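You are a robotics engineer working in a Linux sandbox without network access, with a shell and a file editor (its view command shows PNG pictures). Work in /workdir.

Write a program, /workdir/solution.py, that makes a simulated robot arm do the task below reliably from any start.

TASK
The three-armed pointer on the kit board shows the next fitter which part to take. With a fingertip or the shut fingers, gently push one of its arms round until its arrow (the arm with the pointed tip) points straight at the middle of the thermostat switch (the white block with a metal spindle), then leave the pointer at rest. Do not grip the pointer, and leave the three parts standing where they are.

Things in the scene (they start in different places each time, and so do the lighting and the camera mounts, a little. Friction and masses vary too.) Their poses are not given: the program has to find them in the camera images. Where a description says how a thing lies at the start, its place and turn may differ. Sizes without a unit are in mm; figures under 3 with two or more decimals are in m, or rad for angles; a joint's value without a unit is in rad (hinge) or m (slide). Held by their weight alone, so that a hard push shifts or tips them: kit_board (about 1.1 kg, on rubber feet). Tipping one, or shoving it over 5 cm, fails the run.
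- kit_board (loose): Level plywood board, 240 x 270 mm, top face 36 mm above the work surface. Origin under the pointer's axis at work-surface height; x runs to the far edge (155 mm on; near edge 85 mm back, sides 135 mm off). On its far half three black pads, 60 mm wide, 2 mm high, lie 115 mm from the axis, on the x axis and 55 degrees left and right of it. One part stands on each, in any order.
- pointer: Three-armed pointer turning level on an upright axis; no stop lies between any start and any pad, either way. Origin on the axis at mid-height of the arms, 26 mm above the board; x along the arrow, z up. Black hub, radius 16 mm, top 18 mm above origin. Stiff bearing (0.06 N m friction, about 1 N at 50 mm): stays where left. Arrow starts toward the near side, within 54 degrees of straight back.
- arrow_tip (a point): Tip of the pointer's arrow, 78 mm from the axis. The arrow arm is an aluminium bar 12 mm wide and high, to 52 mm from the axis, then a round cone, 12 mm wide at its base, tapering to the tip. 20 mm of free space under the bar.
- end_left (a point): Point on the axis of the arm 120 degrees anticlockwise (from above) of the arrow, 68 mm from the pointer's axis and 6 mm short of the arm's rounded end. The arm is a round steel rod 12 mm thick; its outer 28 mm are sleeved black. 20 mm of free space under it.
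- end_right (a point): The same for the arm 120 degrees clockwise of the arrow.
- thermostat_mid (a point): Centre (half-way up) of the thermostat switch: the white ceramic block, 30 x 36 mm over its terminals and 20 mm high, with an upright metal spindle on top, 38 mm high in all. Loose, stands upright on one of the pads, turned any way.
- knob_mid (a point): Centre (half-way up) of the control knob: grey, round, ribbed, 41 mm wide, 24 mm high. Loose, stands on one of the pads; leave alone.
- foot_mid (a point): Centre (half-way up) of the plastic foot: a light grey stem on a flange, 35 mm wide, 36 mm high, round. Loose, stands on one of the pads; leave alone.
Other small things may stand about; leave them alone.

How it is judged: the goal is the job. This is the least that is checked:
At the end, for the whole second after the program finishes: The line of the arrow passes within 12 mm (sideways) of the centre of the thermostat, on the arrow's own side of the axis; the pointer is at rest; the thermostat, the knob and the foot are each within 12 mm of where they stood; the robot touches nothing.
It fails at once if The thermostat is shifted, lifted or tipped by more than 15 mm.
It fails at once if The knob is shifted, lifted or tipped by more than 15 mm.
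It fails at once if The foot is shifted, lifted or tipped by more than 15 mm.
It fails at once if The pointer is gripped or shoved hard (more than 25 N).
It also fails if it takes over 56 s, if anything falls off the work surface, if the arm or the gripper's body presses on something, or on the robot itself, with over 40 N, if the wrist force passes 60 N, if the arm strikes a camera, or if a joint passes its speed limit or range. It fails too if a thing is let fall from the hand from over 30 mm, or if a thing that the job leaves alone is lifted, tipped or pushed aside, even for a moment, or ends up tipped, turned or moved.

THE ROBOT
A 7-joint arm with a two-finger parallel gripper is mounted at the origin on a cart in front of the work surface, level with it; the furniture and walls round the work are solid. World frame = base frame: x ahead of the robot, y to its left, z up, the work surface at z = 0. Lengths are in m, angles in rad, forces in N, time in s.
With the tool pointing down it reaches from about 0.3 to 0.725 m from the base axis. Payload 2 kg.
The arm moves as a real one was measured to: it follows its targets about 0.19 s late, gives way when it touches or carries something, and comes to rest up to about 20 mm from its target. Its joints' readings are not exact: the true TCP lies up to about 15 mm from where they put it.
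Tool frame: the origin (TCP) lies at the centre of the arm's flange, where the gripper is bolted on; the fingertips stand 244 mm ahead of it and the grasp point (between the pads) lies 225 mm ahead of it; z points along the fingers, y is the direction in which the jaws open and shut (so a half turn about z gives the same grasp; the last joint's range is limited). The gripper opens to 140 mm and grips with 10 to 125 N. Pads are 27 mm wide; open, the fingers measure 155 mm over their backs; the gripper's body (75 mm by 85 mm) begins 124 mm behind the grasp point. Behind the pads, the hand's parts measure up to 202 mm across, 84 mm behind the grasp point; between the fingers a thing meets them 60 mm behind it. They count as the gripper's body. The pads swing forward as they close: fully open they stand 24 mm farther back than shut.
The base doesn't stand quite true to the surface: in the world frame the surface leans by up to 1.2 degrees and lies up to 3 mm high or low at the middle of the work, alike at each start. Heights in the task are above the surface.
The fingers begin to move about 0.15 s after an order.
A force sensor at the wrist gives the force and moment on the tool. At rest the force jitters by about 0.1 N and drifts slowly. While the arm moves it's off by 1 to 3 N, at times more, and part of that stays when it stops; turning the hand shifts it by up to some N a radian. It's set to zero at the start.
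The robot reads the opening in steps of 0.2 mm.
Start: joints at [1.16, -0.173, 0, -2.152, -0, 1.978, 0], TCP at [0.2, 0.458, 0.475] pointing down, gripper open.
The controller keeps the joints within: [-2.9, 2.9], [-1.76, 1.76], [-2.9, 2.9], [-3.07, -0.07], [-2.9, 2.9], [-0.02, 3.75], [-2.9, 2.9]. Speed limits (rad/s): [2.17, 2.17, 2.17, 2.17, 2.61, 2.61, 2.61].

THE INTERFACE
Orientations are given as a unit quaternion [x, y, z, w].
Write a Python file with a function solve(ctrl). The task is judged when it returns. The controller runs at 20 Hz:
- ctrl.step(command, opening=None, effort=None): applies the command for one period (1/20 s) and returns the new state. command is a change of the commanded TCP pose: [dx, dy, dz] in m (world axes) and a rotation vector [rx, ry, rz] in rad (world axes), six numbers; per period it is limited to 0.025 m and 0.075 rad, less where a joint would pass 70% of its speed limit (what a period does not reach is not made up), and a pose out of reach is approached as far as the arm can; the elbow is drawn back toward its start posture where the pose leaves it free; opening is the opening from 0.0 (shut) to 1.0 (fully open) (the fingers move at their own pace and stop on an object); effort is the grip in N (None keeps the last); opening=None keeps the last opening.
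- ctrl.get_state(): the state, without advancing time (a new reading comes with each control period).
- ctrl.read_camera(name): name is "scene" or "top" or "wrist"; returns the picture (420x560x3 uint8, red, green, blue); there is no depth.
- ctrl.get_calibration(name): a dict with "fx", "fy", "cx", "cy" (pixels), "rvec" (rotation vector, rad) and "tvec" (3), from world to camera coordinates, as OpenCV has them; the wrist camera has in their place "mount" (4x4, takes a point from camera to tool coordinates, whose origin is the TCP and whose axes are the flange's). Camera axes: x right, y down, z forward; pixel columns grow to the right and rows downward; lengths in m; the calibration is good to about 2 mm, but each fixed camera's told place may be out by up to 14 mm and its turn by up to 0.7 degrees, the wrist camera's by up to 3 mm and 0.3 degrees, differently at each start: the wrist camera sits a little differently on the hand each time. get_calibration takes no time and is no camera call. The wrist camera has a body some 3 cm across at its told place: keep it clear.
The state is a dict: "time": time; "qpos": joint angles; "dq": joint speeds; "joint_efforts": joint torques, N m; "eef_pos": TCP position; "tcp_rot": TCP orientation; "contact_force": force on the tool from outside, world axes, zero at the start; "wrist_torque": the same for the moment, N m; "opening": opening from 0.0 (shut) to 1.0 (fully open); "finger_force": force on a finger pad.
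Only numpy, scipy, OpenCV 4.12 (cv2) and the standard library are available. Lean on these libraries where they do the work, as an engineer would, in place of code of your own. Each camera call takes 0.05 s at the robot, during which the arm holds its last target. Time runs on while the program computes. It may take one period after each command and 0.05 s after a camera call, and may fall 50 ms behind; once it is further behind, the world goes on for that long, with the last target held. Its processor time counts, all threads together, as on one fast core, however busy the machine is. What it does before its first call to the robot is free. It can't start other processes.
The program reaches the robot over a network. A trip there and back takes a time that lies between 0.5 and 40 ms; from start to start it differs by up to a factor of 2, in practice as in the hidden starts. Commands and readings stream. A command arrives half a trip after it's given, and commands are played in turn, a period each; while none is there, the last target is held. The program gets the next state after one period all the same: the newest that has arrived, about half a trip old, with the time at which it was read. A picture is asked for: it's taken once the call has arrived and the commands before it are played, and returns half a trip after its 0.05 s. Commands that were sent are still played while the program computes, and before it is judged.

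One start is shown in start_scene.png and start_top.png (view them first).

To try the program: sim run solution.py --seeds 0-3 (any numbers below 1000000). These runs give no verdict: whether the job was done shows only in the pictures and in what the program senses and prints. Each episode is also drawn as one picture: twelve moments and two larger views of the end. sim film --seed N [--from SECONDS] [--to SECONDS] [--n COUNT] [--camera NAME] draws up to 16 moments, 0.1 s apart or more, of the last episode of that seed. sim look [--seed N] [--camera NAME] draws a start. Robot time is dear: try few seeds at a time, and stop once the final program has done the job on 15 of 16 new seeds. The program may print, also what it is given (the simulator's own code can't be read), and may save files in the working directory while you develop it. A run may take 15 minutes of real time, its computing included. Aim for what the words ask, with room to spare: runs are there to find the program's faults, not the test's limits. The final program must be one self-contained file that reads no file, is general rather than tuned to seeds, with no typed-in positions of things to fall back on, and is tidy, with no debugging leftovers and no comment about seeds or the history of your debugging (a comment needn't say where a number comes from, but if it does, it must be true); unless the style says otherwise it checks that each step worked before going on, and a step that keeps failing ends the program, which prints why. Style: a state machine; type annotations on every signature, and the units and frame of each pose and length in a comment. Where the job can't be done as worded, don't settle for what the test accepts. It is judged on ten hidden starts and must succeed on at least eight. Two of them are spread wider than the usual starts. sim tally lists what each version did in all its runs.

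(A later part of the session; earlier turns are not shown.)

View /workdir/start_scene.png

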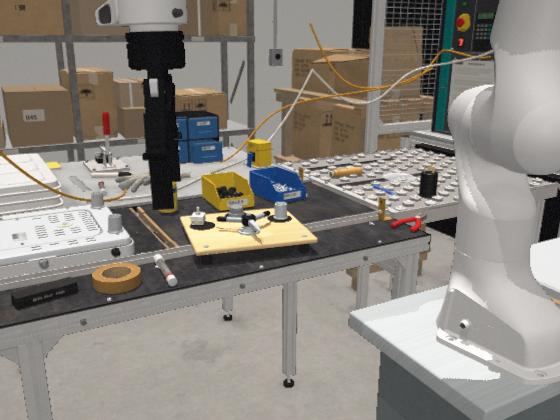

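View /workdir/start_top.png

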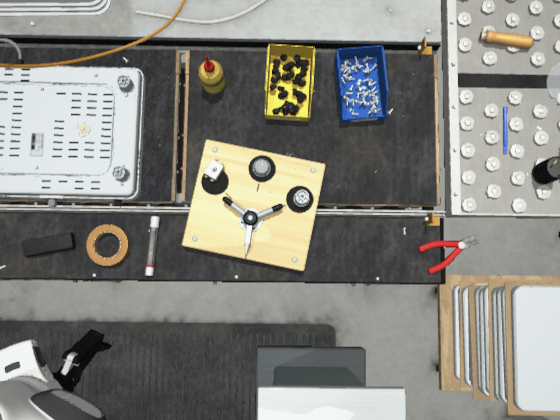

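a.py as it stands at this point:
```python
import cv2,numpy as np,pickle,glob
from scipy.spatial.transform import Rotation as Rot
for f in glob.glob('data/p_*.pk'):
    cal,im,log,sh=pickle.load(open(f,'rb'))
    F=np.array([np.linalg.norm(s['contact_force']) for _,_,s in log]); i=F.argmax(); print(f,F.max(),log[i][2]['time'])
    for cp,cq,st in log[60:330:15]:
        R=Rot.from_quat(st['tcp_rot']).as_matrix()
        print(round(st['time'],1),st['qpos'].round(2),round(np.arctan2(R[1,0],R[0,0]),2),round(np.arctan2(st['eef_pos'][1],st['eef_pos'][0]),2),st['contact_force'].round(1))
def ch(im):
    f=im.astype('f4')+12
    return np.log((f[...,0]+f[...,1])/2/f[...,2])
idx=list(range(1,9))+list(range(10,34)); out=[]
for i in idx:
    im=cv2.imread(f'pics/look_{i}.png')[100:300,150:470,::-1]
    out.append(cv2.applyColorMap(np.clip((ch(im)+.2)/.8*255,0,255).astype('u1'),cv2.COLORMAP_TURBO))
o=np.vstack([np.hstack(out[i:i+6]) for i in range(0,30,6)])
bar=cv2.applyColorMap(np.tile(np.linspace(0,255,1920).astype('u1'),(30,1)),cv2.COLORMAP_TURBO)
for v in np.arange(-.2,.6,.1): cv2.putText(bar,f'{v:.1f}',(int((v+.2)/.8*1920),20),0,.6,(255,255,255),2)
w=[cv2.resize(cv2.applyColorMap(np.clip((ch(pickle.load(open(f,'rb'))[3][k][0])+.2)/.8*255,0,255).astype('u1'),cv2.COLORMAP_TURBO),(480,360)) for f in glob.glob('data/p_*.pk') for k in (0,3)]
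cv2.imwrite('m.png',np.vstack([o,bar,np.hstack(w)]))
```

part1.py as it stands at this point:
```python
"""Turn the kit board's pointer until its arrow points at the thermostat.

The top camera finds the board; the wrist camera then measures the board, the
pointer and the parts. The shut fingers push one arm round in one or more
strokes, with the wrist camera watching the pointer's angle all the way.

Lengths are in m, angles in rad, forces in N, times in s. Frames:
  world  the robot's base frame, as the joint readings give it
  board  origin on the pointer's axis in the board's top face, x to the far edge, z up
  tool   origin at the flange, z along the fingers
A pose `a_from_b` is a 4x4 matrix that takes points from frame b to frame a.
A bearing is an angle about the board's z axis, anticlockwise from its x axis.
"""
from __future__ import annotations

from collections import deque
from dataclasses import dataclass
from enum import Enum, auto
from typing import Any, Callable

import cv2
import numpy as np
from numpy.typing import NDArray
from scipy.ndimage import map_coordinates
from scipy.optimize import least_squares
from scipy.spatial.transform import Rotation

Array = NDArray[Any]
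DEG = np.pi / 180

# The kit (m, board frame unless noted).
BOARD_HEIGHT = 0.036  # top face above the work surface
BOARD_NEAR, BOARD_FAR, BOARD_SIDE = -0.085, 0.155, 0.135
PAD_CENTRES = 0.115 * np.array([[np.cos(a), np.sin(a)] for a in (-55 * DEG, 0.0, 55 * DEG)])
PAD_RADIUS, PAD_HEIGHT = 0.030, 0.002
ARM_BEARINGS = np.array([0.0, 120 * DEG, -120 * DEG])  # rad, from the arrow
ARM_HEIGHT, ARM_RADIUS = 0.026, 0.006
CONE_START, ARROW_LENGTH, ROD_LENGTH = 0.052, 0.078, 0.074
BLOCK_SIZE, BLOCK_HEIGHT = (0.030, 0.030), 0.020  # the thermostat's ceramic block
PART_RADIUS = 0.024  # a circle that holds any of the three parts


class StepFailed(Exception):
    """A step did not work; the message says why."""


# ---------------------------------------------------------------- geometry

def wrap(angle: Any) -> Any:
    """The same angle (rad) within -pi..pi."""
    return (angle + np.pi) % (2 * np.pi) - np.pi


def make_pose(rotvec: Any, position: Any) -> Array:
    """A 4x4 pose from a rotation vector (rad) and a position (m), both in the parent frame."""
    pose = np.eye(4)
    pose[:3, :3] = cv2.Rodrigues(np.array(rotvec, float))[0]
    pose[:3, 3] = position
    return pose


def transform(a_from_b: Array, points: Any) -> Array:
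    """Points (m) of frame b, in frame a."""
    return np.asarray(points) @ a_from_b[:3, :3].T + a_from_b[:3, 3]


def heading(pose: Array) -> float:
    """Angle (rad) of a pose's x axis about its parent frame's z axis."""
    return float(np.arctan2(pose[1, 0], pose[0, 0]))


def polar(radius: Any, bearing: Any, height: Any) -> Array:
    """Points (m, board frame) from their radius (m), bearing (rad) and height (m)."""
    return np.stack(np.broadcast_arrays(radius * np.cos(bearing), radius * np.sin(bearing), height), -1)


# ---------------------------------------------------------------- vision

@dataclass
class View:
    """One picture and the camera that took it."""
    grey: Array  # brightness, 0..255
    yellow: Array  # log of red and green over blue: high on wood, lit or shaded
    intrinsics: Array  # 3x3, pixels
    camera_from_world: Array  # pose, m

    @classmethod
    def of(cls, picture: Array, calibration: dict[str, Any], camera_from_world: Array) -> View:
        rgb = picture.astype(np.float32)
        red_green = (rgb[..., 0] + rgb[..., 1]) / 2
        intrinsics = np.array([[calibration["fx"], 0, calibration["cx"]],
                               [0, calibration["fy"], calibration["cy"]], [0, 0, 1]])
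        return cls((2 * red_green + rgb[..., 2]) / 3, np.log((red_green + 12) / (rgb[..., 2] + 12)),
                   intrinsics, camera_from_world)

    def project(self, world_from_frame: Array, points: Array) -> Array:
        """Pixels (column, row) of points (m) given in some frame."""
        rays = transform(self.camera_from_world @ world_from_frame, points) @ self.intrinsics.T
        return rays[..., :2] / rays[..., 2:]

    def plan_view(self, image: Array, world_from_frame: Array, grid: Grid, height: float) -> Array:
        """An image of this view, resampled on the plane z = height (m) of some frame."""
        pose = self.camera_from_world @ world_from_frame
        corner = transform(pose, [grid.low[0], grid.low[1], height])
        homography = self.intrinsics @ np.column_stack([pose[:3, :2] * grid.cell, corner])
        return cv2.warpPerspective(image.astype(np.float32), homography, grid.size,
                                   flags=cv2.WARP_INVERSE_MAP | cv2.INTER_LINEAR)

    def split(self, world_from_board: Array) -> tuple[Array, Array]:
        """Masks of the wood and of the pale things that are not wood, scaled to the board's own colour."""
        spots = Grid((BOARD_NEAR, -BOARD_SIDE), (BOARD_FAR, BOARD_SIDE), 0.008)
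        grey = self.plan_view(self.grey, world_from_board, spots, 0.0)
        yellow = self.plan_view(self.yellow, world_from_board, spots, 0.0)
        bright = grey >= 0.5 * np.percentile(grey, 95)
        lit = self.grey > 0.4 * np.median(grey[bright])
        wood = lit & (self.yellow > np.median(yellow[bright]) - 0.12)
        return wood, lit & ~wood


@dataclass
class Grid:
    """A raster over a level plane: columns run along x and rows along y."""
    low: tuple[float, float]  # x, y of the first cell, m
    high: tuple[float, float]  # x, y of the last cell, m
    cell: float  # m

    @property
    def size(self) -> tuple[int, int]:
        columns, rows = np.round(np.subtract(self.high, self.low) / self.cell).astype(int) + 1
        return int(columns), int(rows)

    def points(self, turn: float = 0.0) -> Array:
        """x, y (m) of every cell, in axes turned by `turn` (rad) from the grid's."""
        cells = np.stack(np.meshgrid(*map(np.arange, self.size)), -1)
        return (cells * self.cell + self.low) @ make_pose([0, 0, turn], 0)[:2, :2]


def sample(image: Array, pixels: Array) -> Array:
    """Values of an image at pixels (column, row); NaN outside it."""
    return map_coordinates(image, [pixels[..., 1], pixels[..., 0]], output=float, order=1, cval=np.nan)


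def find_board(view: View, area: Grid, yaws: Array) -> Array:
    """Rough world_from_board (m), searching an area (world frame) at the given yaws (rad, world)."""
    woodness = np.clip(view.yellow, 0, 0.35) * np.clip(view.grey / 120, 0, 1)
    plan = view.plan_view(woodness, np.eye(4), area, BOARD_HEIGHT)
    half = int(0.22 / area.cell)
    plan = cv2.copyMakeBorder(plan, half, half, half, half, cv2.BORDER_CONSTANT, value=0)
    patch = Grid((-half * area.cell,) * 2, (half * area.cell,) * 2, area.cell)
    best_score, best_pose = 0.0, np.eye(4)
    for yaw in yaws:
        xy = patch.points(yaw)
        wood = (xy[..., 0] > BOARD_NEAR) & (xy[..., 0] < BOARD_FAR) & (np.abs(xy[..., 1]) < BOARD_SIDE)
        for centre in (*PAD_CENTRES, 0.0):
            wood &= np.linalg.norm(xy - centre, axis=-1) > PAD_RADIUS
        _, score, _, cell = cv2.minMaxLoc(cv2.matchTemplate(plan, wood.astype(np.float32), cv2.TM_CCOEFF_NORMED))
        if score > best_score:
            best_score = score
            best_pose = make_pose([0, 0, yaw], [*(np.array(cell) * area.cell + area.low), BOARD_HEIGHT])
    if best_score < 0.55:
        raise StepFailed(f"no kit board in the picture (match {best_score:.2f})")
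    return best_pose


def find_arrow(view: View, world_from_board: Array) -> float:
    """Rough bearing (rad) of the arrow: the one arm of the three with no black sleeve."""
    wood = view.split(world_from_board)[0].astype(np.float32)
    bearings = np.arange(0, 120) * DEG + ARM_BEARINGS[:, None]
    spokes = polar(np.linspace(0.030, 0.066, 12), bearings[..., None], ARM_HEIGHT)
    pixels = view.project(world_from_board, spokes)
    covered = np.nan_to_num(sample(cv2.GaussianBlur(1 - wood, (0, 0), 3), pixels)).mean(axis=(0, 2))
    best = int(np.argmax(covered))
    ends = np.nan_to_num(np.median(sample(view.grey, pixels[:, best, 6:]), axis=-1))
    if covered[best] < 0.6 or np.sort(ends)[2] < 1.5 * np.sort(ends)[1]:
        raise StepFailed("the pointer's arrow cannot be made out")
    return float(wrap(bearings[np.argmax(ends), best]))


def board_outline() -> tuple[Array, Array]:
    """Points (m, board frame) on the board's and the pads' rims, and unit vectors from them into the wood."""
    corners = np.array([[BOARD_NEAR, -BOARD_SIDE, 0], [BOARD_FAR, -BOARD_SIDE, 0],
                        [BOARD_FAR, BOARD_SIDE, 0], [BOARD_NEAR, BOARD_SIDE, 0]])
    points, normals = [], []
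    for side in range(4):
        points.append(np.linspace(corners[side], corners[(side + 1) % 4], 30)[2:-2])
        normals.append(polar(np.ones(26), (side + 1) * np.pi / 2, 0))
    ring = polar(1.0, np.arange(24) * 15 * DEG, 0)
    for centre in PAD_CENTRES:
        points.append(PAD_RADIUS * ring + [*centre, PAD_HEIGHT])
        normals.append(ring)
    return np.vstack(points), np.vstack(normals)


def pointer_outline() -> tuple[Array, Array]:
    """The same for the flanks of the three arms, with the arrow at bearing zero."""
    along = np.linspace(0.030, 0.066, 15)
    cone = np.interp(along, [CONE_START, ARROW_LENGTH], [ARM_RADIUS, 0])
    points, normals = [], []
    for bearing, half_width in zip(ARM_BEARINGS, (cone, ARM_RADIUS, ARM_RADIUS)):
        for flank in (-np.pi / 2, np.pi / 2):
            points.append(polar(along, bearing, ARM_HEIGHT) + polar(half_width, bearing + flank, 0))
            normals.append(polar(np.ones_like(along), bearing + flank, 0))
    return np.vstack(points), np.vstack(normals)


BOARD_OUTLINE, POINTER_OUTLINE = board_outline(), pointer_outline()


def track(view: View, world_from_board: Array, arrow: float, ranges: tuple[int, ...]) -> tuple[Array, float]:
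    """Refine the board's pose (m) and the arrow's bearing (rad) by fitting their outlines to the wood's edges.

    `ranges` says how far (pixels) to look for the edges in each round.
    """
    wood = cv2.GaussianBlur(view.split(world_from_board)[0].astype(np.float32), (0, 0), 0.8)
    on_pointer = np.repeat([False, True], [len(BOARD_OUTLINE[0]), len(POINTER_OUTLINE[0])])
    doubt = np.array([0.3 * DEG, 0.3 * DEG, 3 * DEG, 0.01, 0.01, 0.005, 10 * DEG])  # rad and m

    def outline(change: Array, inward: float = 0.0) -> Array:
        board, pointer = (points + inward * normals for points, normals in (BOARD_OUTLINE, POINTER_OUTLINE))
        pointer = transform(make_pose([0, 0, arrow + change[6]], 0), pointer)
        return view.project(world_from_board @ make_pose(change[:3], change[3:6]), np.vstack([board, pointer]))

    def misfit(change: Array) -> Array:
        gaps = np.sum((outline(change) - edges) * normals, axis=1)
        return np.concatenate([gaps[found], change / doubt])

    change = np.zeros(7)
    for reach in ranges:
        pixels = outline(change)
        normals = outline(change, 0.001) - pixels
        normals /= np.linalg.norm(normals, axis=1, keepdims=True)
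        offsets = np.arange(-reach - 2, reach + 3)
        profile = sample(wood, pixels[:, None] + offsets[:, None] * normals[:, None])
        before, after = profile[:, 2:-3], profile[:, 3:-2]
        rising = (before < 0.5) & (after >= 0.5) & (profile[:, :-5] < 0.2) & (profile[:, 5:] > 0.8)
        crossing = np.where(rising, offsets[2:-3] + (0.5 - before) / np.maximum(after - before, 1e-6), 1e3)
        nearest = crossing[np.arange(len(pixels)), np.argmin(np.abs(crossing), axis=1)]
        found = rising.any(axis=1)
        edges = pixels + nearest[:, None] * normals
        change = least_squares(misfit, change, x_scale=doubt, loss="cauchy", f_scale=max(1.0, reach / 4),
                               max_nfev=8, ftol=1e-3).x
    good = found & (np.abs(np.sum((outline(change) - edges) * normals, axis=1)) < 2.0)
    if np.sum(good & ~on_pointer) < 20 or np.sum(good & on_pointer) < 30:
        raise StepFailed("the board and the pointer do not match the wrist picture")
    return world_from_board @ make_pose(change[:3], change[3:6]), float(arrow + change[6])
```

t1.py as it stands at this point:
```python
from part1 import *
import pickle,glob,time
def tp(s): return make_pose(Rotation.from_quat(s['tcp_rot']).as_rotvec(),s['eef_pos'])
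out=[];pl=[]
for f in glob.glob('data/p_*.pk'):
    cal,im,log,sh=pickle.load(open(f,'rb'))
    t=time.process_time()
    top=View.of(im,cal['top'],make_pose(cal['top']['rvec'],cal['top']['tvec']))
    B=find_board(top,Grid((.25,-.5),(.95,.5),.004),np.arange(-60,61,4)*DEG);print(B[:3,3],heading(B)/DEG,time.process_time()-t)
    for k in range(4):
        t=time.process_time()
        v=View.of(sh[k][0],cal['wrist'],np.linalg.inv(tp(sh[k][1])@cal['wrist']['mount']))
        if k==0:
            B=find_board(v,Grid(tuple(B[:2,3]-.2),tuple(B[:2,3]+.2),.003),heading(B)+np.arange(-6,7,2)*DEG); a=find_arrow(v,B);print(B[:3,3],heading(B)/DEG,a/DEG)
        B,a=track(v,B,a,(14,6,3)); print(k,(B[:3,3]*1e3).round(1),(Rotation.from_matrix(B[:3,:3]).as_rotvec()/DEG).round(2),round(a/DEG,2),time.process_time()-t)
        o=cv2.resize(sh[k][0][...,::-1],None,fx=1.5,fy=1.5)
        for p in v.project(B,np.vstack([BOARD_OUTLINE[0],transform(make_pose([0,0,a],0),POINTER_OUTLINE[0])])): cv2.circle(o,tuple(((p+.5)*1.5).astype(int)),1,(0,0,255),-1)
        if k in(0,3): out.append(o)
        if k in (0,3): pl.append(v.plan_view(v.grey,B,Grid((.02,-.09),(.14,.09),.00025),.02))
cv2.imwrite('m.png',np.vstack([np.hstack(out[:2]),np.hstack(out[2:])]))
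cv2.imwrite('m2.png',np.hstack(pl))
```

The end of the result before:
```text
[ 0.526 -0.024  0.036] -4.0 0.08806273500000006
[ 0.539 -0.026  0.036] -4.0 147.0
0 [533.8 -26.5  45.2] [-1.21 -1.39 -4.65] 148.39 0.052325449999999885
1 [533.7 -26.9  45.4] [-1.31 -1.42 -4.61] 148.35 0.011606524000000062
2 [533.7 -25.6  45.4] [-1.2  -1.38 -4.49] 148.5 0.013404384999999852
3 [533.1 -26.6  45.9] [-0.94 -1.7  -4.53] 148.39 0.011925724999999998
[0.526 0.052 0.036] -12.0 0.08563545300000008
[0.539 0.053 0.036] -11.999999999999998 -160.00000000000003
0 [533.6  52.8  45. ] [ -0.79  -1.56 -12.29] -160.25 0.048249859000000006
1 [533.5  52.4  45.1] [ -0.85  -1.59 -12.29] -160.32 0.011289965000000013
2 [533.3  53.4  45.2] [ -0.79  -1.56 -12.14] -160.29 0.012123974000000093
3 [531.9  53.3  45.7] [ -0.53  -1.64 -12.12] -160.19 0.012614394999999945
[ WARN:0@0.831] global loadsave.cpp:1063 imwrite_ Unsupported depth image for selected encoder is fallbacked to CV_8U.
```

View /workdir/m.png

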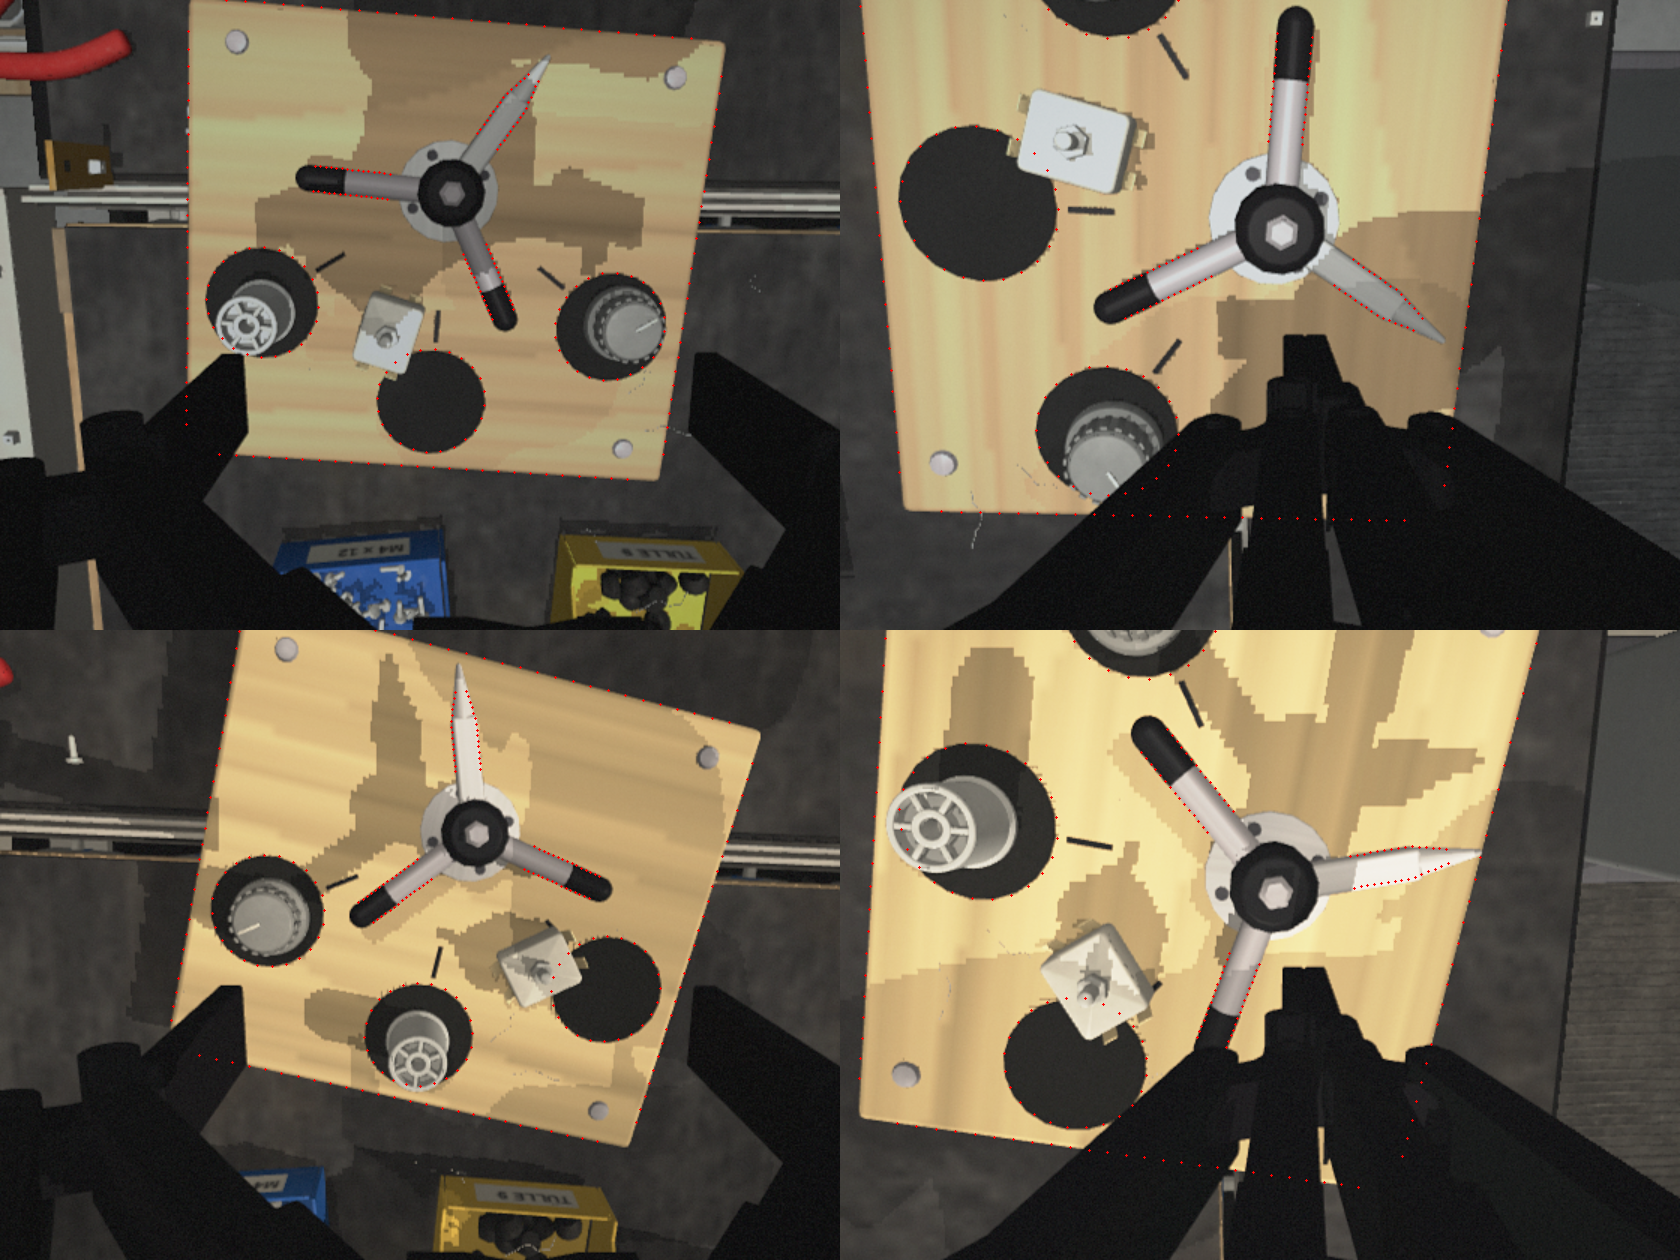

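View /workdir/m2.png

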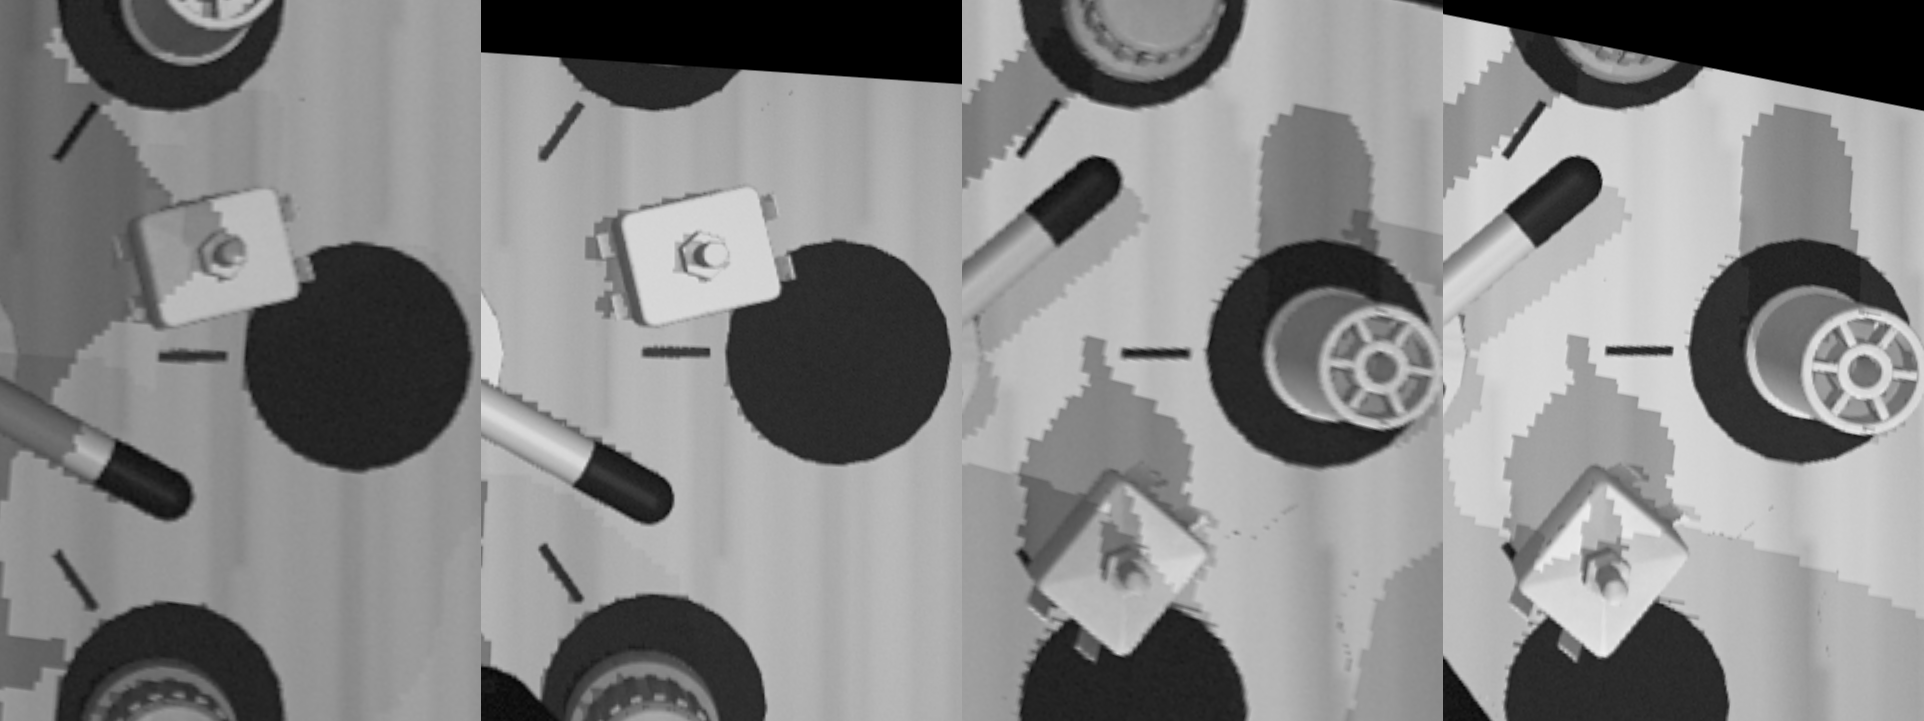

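```bash
cd /workdir; python3 - <<'E'
s=open('part1.py').read()
s=s.replace('''BLOCK_SIZE, BLOCK_HEIGHT = (0.030, 0.030), 0.020  # the thermostat's ceramic block
PART_RADIUS = 0.024  # a circle that holds any of the three parts
''','''BLOCK_SIZE, BLOCK_HEIGHT = np.array([0.036, 0.030]), 0.020  # the thermostat's ceramic block
SPINDLE_ROOM = 0.005  # the arrow's tip keeps this far from the axis of the thermostat's spindle

# The robot.
PERIOD, LAG = 0.05, 0.19  # s
TIP_AHEAD = 0.244  # m, shut fingertips along the tool's z axis
FINGER_HALF = np.array([0.0135, 0.0075])  # m, shut fingers along the tool's x and y axes
WRIST_LIMIT = 2.65  # rad, largest turn of the hand from pointing away from the base
OPEN, SHUT = 1.0, 0.0

# The job (fingertip places in m, board frame).
SURVEY_TIP = np.array([0.060, -0.017, 0.200])  # the whole board shows between the open fingers
HOVER_HEIGHT, PUSH_HEIGHT = 0.080, 0.014
PUSH_RADIUS = 0.046  # from the axis, along the pushed arm
PUSH_SKEW = 4 * DEG  # rad; makes the finger's outer edge do the pushing
ENTRY_GAP = 20 * DEG  # rad; the fingers go down this far behind the arm
PUSH_RATE = 45 * DEG  # rad/s
MIN_CLEARANCE, AMPLE_CLEARANCE = 0.014, 0.025  # m, from the fingers to any part
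STOP_WITHIN = 0.3 * DEG  # rad; a stroke ends this near its goal
ACCEPTED_MISS = 0.003  # m, sideways at the thermostat
FORCE_LIMIT = 8.0  # N, change of the wrist force during a guarded move
LAST_STROKE_START, LAST_PUSH_END = 41.0, 49.0  # s
MAX_FAILURES = 3  # of any one step
''')
open('part1.py','w').write(s)
E
cat > part2.py <<'E'


PLAN = Grid((BOARD_NEAR - 0.02, -BOARD_SIDE - 0.02), (BOARD_FAR + 0.02, BOARD_SIDE + 0.02), 0.001)  # board frame


def footprints(view: View, world_from_board: Array) -> Array:
    """Plan (on PLAN) of the pale things on the board: what covers a cell both low down and at block height."""
    pale = view.split(world_from_board)[1]
    low, high = (view.plan_view(pale, world_from_board, PLAN, z) for z in (PAD_HEIGHT, BLOCK_HEIGHT))
    xy = PLAN.points()
    on_board = (xy[..., 0] > BOARD_NEAR) & (xy[..., 0] < BOARD_FAR) & (np.abs(xy[..., 1]) < BOARD_SIDE)
    return np.minimum(low, high) * (on_board & (np.linalg.norm(xy, axis=-1) > 0.030))


def block_match(plan: Array) -> Array:
    """For each cell of a plan, how well (up to 1) the thermostat's oblong outline fits there at its best turn."""
    patch = Grid((-0.028, -0.028), (0.028, 0.028), PLAN.cell)
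    best = np.zeros_like(plan)
    for turn in np.arange(0, 180, 6) * DEG:
        outside = np.max(np.abs(patch.points(turn)) - BLOCK_SIZE / 2, axis=-1)
        inner, outer = (outside <= 0) & (outside > -0.004), (outside > 0) & (outside <= 0.004)
        kernel = inner / inner.sum() - outer / outer.sum()
        best = np.maximum(best, cv2.filter2D(plan, -1, kernel, borderType=cv2.BORDER_CONSTANT))
    return best


def whiteness(view: View, world_from_board: Array) -> Array:
    """For each cell of PLAN, how white (up to 1) a block's top face would be there."""
    tops = view.plan_view(view.grey * view.split(world_from_board)[1], world_from_board, PLAN, BLOCK_HEIGHT)
    radius = np.linalg.norm(Grid((-0.013, -0.013), (0.013, 0.013), PLAN.cell).points(), axis=-1)
    ring = (radius > 0.007) & (radius <= 0.013)
    return cv2.filter2D(tops, -1, ring / ring.sum()) / 255


def find_thermostat(plan: Array, hint: Array) -> Array:
    """Centre (x, y in m, board frame) of the thermostat, given a map (on PLAN, 0..1) of where it is likely."""
    match = block_match(plan)
    row, column = np.unravel_index(np.argmax(match + hint), match.shape)
    near = np.linalg.norm(PLAN.points() - PLAN.points()[row, column], axis=-1) < 0.005
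    peak = match[near].max()
    if peak < 0.5:
        raise StepFailed(f"the thermostat cannot be made out (match {peak:.2f})")
    return np.average(PLAN.points()[near], axis=0, weights=np.maximum(match[near] - 0.85 * peak, 0))


def clearance_map(plan: Array, thermostat: Array) -> Array:
    """Distance (m) from each cell of PLAN to the nearest part; the pointer's thin arms are left out."""
    disc = cv2.getStructuringElement(cv2.MORPH_ELLIPSE, (17, 17))
    parts = cv2.morphologyEx((plan > 0.5).astype(np.uint8), cv2.MORPH_OPEN, disc) > 0
    parts |= np.linalg.norm(PLAN.points() - thermostat, axis=-1) < np.linalg.norm(BLOCK_SIZE) / 2
    return cv2.distanceTransform((~parts).astype(np.uint8), cv2.DIST_L2, cv2.DIST_MASK_PRECISE) * PLAN.cell


# ---------------------------------------------------------------- planning

@dataclass
class Stroke:
    """One push. The fingers' place is given by their `contact`: the bearing of an arm they would just touch."""
    arm: float  # rad, bearing of the pushed arm from the arrow
    sense: float  # +1 anticlockwise, -1 clockwise
    start: float  # rad, the pushed arm's bearing before the push (not wrapped)
    turn: float  # rad, how far to push it (positive)
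    last: bool  # whether this push reaches the aim

    def tip(self, contact: Any, height: float = PUSH_HEIGHT) -> Array:
        """Fingertip place (m, board frame) at a contact bearing (rad) and a height (m)."""
        behind = polar(ARM_RADIUS + FINGER_HALF[1], contact - self.sense * np.pi / 2, 0)
        return polar(PUSH_RADIUS, contact, height) + behind

    def yaw(self, contact: Any) -> Any:
        """Bearing (rad) of the tool's x axis: outward, which puts the wrist camera over the hub."""
        return contact + self.sense * PUSH_SKEW

    def contact(self, tip: Array) -> float:
        """Contact bearing (rad, not wrapped) of a fingertip place (m, board frame)."""
        bearing = np.arctan2(tip[1], tip[0]) + self.sense * np.arctan2(ARM_RADIUS + FINGER_HALF[1], PUSH_RADIUS)
        middle = self.start + self.sense * self.turn / 2
        return float(middle + wrap(bearing - middle))


def turn_needed(arrow: float, thermostat: Array) -> float:
    """Signed turn (rad) that aims the arrow at the thermostat (m, board frame), the shorter way round.

    If the spindle stands within the arrow's reach, the turn ends with the tip just beside it.
    """
    turn = float(wrap(np.arctan2(thermostat[1], thermostat[0]) - arrow))
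    radius = float(np.linalg.norm(thermostat))
    return turn - np.sign(turn) * spindle_stand_off(radius) / radius


def spindle_stand_off(radius: float) -> float:
    """Least sideways miss (m) that keeps the arrow off a spindle `radius` (m) from the axis."""
    if radius < ARROW_LENGTH:
        return SPINDLE_ROOM + float(np.interp(radius, [CONE_START, ARROW_LENGTH], [ARM_RADIUS, 0]))
    return float(np.sqrt(max(SPINDLE_ROOM ** 2 - (radius - ARROW_LENGTH) ** 2, 0)))


def plan_stroke(world_from_board: Array, arrow: float, turn: float, clearance: Array) -> Stroke:
    """The push that makes the most of `turn` (rad) within the wrist's range and clear of the parts."""
    sense = float(np.sign(turn))
    outward = np.arctan2(world_from_board[1, 3], world_from_board[0, 3]) - heading(world_from_board)  # bearing
    progress = np.append(np.arange(-ENTRY_GAP, abs(turn), DEG), abs(turn))
    options = []
    for arm in ARM_BEARINGS:
        stroke = Stroke(arm, sense, outward + wrap(arrow + arm - outward), abs(turn), True)
        contacts = stroke.start + sense * progress
        yaws = stroke.yaw(contacts)
        room = np.full(len(progress), AMPLE_CLEARANCE)
        for across in (-FINGER_HALF[1], 0.0, FINGER_HALF[1]):
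            edge = stroke.tip(contacts) + polar(FINGER_HALF[0], yaws, 0) + polar(across, yaws + np.pi / 2, 0)
            room = np.minimum(room, sample(clearance, (edge[:, :2] - PLAN.low) / PLAN.cell))
        free = np.logical_and.accumulate((room >= MIN_CLEARANCE) & (np.abs(yaws - outward) <= WRIST_LIMIT))
        if free.any() and progress[free][-1] > 0:
            stroke.turn, stroke.last = float(progress[free][-1]), bool(free.all())
            options.append(((stroke.turn, room[free].min(), -abs(yaws[free][-1] - outward)), stroke))
    if not options:
        raise StepFailed("no arm of the pointer can be reached clear of the parts")
    return max(options, key=lambda option: option[0])[1]


# ---------------------------------------------------------------- the robot

class Robot:
    """Steers the fingertips, pointing down at the board, and makes up for the joints' friction."""

    def __init__(self, ctrl: Any) -> None:
        self.ctrl = ctrl
        self.state = ctrl.get_state()
        self.wrist = ctrl.get_calibration("wrist")
        self.command = self.world_from_tool()  # pose (m) last commanded
        self.world_from_board = np.eye(4)  # pose (m), kept up to date by the wrist camera
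        self.tip = self.measured_tip()  # m, board frame: where the fingertips should be
        self.yaw = heading(self.command)  # rad, bearing of the tool's x axis (not wrapped)
        self.opening = OPEN
        self.trim = np.zeros(3)  # m, world frame: added to the command
        self.trail: deque[Array] = deque(maxlen=12)  # recent time (s) and wanted tip (m, world frame)
        self.guard: Array | None = None  # N, world frame: the force at the start of a guarded move

    @property
    def time(self) -> float:
        return float(self.state["time"])

    def world_from_tool(self) -> Array:
        """The tool's pose (m) by the joint readings."""
        return make_pose(Rotation.from_quat(self.state["tcp_rot"]).as_rotvec(), self.state["eef_pos"])

    def measured_tip(self) -> Array:
        """The fingertips' place (m, board frame)."""
        return transform(np.linalg.inv(self.world_from_board) @ self.world_from_tool(), [0, 0, TIP_AHEAD])

    def adopt_board(self, world_from_board: Array) -> None:
        """Take a new board pose (m) without moving the hand."""
        new_from_old = np.linalg.inv(world_from_board) @ self.world_from_board
        self.tip, self.yaw = transform(new_from_old, self.tip), self.yaw + heading(new_from_old)
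        self.world_from_board = world_from_board

    def look(self) -> View:
        picture = self.ctrl.read_camera("wrist")
        self.state = self.ctrl.get_state()
        return View.of(picture, self.wrist, np.linalg.inv(self.world_from_tool() @ self.wrist["mount"]))

    def start_guard(self) -> None:
        self.guard = np.array(self.state["contact_force"])

    def step(self, tip: Array, yaw: float) -> None:
        """One control period toward a fingertip place (m, board frame) and a yaw (rad, bearing)."""
        self.tip, self.yaw = tip, yaw
        wanted = transform(self.world_from_board, tip)
        self.trail.append(np.append(self.time, wanted))
        times, *coordinates = np.array(self.trail).T
        due = np.array([np.interp(self.time - LAG, times, values) for values in coordinates])
        error = due - transform(self.world_from_tool(), [0, 0, TIP_AHEAD])
        self.trim = np.clip(self.trim + 0.12 * np.clip(error, -0.005, 0.005), -0.025, 0.025)

        rotation = self.world_from_board[:3, :3] @ Rotation.from_euler("xz", [np.pi, yaw]).as_matrix()
        shift = wanted + self.trim - TIP_AHEAD * rotation[:, 2] - self.command[:3, 3]
        twist = Rotation.from_matrix(rotation @ self.command[:3, :3].T).as_rotvec()
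        share = 1 / max(1.0, np.linalg.norm(shift) / 0.02, np.linalg.norm(twist) / 0.07)
        self.command[:3, 3] += share * shift
        self.command[:3, :3] = Rotation.from_rotvec(share * twist).as_matrix() @ self.command[:3, :3]
        self.state = self.ctrl.step(share * np.concatenate([shift, twist]), self.opening)
        if self.guard is not None and np.linalg.norm(self.state["contact_force"] - self.guard) > FORCE_LIMIT:
            raise StepFailed("the fingers met more resistance than the pointer gives")

    def move(self, tip: Array, yaw: float, speed: float) -> None:
        """A straight, eased move to a place (m, board frame) and yaw (rad) at a mean speed (m/s)."""
        from_tip, from_yaw = self.tip, self.yaw
        duration = max(np.linalg.norm(tip - from_tip) / speed, abs(yaw - from_yaw) / 0.9, 0.3)
        for u in np.linspace(0, 1, int(np.ceil(duration / PERIOD)) + 1)[1:]:
            eased = u * u * (3 - 2 * u)
            self.step(from_tip + eased * (tip - from_tip), from_yaw + eased * (yaw - from_yaw))

    def settle(self, tolerance: float) -> None:
        """Wait until the fingers have stopped and their tips are within `tolerance` (m) of their place."""
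        for count in range(50):
            self.step(self.tip, self.yaw)
            fingers_there = abs(self.state["opening"] - self.opening) < 0.03
            if count >= 4 and fingers_there and np.linalg.norm(self.measured_tip() - self.tip) < tolerance:
                return
        raise StepFailed("the hand did not reach its place")


# ---------------------------------------------------------------- the state machine

class State(Enum):
    LOCATE = auto()  # find the board with the top camera
    SURVEY = auto()  # measure the pointer and the parts with the wrist camera
    PLAN = auto()  # finish, or choose the next stroke
    ENTER = auto()  # lower the shut fingers behind an arm
    PUSH = auto()  # push the arm round
    WITHDRAW = auto()  # back off and rise
    DONE = auto()


class Job:
    """Each state's method does one step, checks it, and returns the next state or raises StepFailed."""

    def __init__(self, ctrl: Any) -> None:
        self.ctrl = ctrl
        self.robot = Robot(ctrl)
        self.arrow = 0.0  # rad, bearing
        self.thermostat: Array | None = None  # x, y in m, board frame
        self.hint = np.empty(0)  # on PLAN, 0..1: how white things look from the top camera
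        self.clearance = np.empty(0)  # m, on PLAN
        self.stroke: Stroke | None = None  # set while the fingers may be down among the arms

    def run(self) -> None:
        steps: dict[State, Callable[[], State]] = {
            State.LOCATE: self.locate, State.SURVEY: self.survey, State.PLAN: self.plan,
            State.ENTER: self.enter, State.PUSH: self.push, State.WITHDRAW: self.withdraw}
        failures = dict.fromkeys(steps, 0)
        state = State.LOCATE
        while state is not State.DONE:
            try:
                state = steps[state]()
            except StepFailed as why:
                print(f"{self.robot.time:.1f} s: {state.name} failed: {why}")
                failures[state] += 1
                self.rise()
                if failures[state] >= MAX_FAILURES or self.robot.time > LAST_PUSH_END:
                    print(f"Giving up: {why}")
                    return
                state = State.LOCATE if state is State.LOCATE else State.SURVEY

    def locate(self) -> State:
        camera = self.ctrl.get_calibration("top")
        view = View.of(self.ctrl.read_camera("top"), camera, make_pose(camera["rvec"], camera["tvec"]))
        board = find_board(view, Grid((0.25, -0.5), (0.9, 0.5), 0.004), np.arange(-60, 61, 4) * DEG)
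        self.hint = whiteness(view, board)
        self.robot.adopt_board(board)
        return State.SURVEY

    def survey(self) -> State:
        robot = self.robot
        robot.opening = OPEN
        for _ in range(3):
            robot.move(SURVEY_TIP, 0.0, 0.22)
            robot.settle(0.005)
            view = robot.look()
            x, y = robot.world_from_board[:2, 3]
            board = find_board(view, Grid((x - 0.22, y - 0.22), (x + 0.22, y + 0.22), 0.003),
                               heading(robot.world_from_board) + np.arange(-4, 5, 2) * DEG)
            board, self.arrow = track(view, board, find_arrow(view, board), (14, 6, 3, 3))
            robot.adopt_board(board)
            if np.linalg.norm((robot.tip - SURVEY_TIP)[:2]) < 0.012:
                break
        plan = footprints(view, board)
        before, self.thermostat = self.thermostat, find_thermostat(plan, self.hint)
        if before is not None and np.linalg.norm(self.thermostat - before) > 0.002:
            print(f"The thermostat has moved {np.linalg.norm(self.thermostat - before) * 1000:.1f} mm")
        self.clearance = clearance_map(plan, self.thermostat)
        return State.PLAN

    def plan(self) -> State:
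        turn = turn_needed(self.arrow, self.thermostat)
        radius = float(np.linalg.norm(self.thermostat))
        aimed = abs(turn) * radius < ACCEPTED_MISS
        if aimed or self.robot.time > LAST_STROKE_START:
            error = wrap(np.arctan2(self.thermostat[1], self.thermostat[0]) - self.arrow)
            print("Done:" if aimed else "Giving up, no time for another push:",
                  f"the arrow is {error / DEG:+.1f} deg ({abs(error) * radius * 1000:.1f} mm) off the",
                  f"middle of the thermostat, which stands {radius * 1000:.0f} mm from the axis")
            if spindle_stand_off(radius) > 0:
                print("Its spindle is within the arrow's reach, so the aim was just beside it")
            return State.DONE
        self.stroke = plan_stroke(self.robot.world_from_board, self.arrow, turn, self.clearance)
        return State.ENTER

    def enter(self) -> State:
        robot, stroke = self.robot, self.stroke
        entry = stroke.start - stroke.sense * ENTRY_GAP
        robot.opening = SHUT
        robot.move(stroke.tip(entry, HOVER_HEIGHT), stroke.yaw(entry), 0.15)
        robot.settle(0.003)
        self.observe()
        robot.start_guard()
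        robot.move(stroke.tip(entry), stroke.yaw(entry), 0.06)
        robot.settle(0.0025)
        return State.PUSH

    def push(self) -> State:
        robot, stroke = self.robot, self.stroke
        sense = stroke.sense
        pushed = 0.0  # rad the pointer has turned; this and the next two count from stroke.start along the push
        reached = ordered = -ENTRY_GAP  # rad, the fingers' contact bearing as measured and as ordered
        while robot.time < LAST_PUSH_END:
            free_play = max(pushed - reached - 6 * DEG, 0.0)
            goal = reached + free_play + 0.6 * (stroke.turn - pushed) + 0.3 * DEG
            advance = np.clip((goal - ordered) / 4, 0, PUSH_RATE * PERIOD)
            for _ in range(4):
                ordered += advance
                contact = stroke.start + sense * ordered
                robot.step(stroke.tip(contact), stroke.yaw(contact))
            before, reached = reached, sense * (stroke.contact(robot.measured_tip()) - stroke.start)
            expected = np.clip(reached, pushed, pushed + max(reached - before, 0))
            self.arrow = stroke.start - stroke.arm + sense * expected
            self.observe()
            pushed = sense * (self.arrow + stroke.arm - stroke.start)
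            reached = sense * (stroke.contact(robot.measured_tip()) - stroke.start)
            if stroke.turn - pushed < (STOP_WITHIN if stroke.last else 4 * DEG) + 0 * ordered:
                return State.WITHDRAW
            if reached - pushed > 15 * DEG:
                raise StepFailed("the pointer does not follow the fingers")
        raise StepFailed("out of time")

    def withdraw(self) -> State:
        last = self.stroke.last
        self.rise()
        self.robot.settle(0.006)
        if last:
            return State.SURVEY
        self.observe()
        return State.PLAN

    def observe(self) -> None:
        """Update the board's pose and the arrow's bearing from a wrist picture."""
        robot = self.robot
        robot.world_from_board, self.arrow = track(robot.look(), robot.world_from_board, self.arrow, (16, 6, 3))

    def rise(self) -> None:
        """If the fingers are down, back them off the arm and lift them clear of everything on the board."""
        robot, stroke = self.robot, self.stroke
        robot.guard, self.stroke = None, None
        if stroke is None or robot.tip[2] >= HOVER_HEIGHT:
            return
        pushed = max(stroke.sense * (stroke.contact(robot.measured_tip()) - stroke.start) - 12 * DEG, -ENTRY_GAP)
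        contact = stroke.start + stroke.sense * pushed
        robot.move(stroke.tip(contact, robot.tip[2]), stroke.yaw(contact), 0.025)
        robot.move(stroke.tip(contact, HOVER_HEIGHT), stroke.yaw(contact), 0.08)


def solve(ctrl: Any) -> None:
    Job(ctrl).run()
E
sed -i 's/ + 0 \* ordered//' part2.py
cat part1.py part2.py > solution.py; rm part1.py part2.py
cat > rec.py <<'E'


# ---- development recorder
import pickle as _pk
class _Rec:
    def __init__(s,c): s.c=c; s.log=[]; s.shots=[]; s.job=None
    def __getattr__(s,n): return getattr(s.c,n)
    def step(s,*a,**k):
        st=s.c.step(*a,**k); r=s.job.robot
        s.log.append((st,r.tip.copy(),r.yaw,r.world_from_board.copy(),r.trim.copy(),s.job.arrow,s.job.stroke is not None)); return st
    def read_camera(s,n):
        im=s.c.read_camera(n); r=s.job.robot
        s.shots.append((n,im,s.c.get_state(),r.world_from_board.copy(),s.job.arrow,r.opening)); return im
_ps=plan_stroke
def plan_stroke(*a):
    k=_ps(*a); print('  stroke t=%.1f arm %.0f sense %d start %.0f turn %.1f last %s'%(_r.job.robot.time,k.arm/DEG,k.sense,k.start/DEG,k.turn/DEG,k.last), 'thermo',(_r.job.thermostat*1e3).round(1)); return k
def solve(ctrl):
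    global _r
    _r=r=_Rec(ctrl); r.job=Job(r)
    cal={n:ctrl.get_calibration(n) for n in('top','wrist')}
    try: r.job.run()
    finally:
        tag='%05d'%(int(abs(cal['top']['tvec'][0])*1e7)%100000); print('  tag',tag)
        _pk.dump((cal,r.log,r.shots),open(f'data/r_{tag}.pk','wb'))
E
cat > t2.py <<'E'
from solution import *
import pickle,glob,time
def tp(s): return make_pose(Rotation.from_quat(s['tcp_rot']).as_rotvec(),s['eef_pos'])
o=[]
for f in glob.glob('data/p_*.pk'):
    cal,im,log,sh=pickle.load(open(f,'rb'))
    top=View.of(im,cal['top'],make_pose(cal['top']['rvec'],cal['top']['tvec']))
    B=find_board(top,Grid((.25,-.5),(.95,.5),.004),np.arange(-60,61,4)*DEG); h=whiteness(top,B)
    v=View.of(sh[0][0],cal['wrist'],np.linalg.inv(tp(sh[0][1])@cal['wrist']['mount']))
    B=find_board(v,Grid(tuple(B[:2,3]-.2),tuple(B[:2,3]+.2),.003),heading(B)+np.arange(-6,7,2)*DEG); a=find_arrow(v,B)
    B,a=track(v,B,a,(14,6,3));t=time.process_time(); p=footprints(v,B); th=find_thermostat(p,h); c=clearance_map(p,th); print(th,np.hypot(*th),time.process_time()-t)
    k=plan_stroke(B,a,turn_needed(a,th),c);print(k)
    o.append(np.hstack([p,block_match(p),h,c*20]))
cv2.imwrite('m.png',cv2.resize(np.clip(np.vstack(o)*255,0,255).astype('u1'),None,fx=1.5,fy=1.5))
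# planner sweep
from collections import Counter
rng=np.random.default_rng(0);C=Counter()
for i in range(400):
    B=make_pose([0,0,rng.uniform(-25,25)*DEG],[.53,rng.uniform(-.15,.15),.036]);a=np.pi+rng.uniform(-60,60)*DEG
    th=polar(rng.uniform(.076,.125),rng.uniform(-130,130)*DEG,0)[:2];c=clearance_map(np.zeros(PLAN.size[::-1]),th)
    for n in range(1,9):
        k=plan_stroke(B,a,turn_needed(a,th),c); a+=k.sense*(k.turn-(0 if k.last else 3*DEG))
        if k.last:break
    C[n]+=1
print(C)
E
python3 t2.py
```

View /workdir/m.png

```text
[ 0.07494369 -0.02615281] 0.07937585110791258 0.23371175899999996
Stroke(arm=np.float64(2.0943951023931953), sense=-1.0, start=np.float64(-1.598824131180047), turn=0.9424777960769397, last=False)
[0.06024821 0.05214785] 0.07968214371729229 0.23857616099999968
Stroke(arm=np.float64(2.0943951023931953), sense=-1.0, start=np.float64(-0.7025572524524464), turn=1.553343034274956, last=False)
Counter({1: 263, 2: 111, 3: 24, 4: 2})
```

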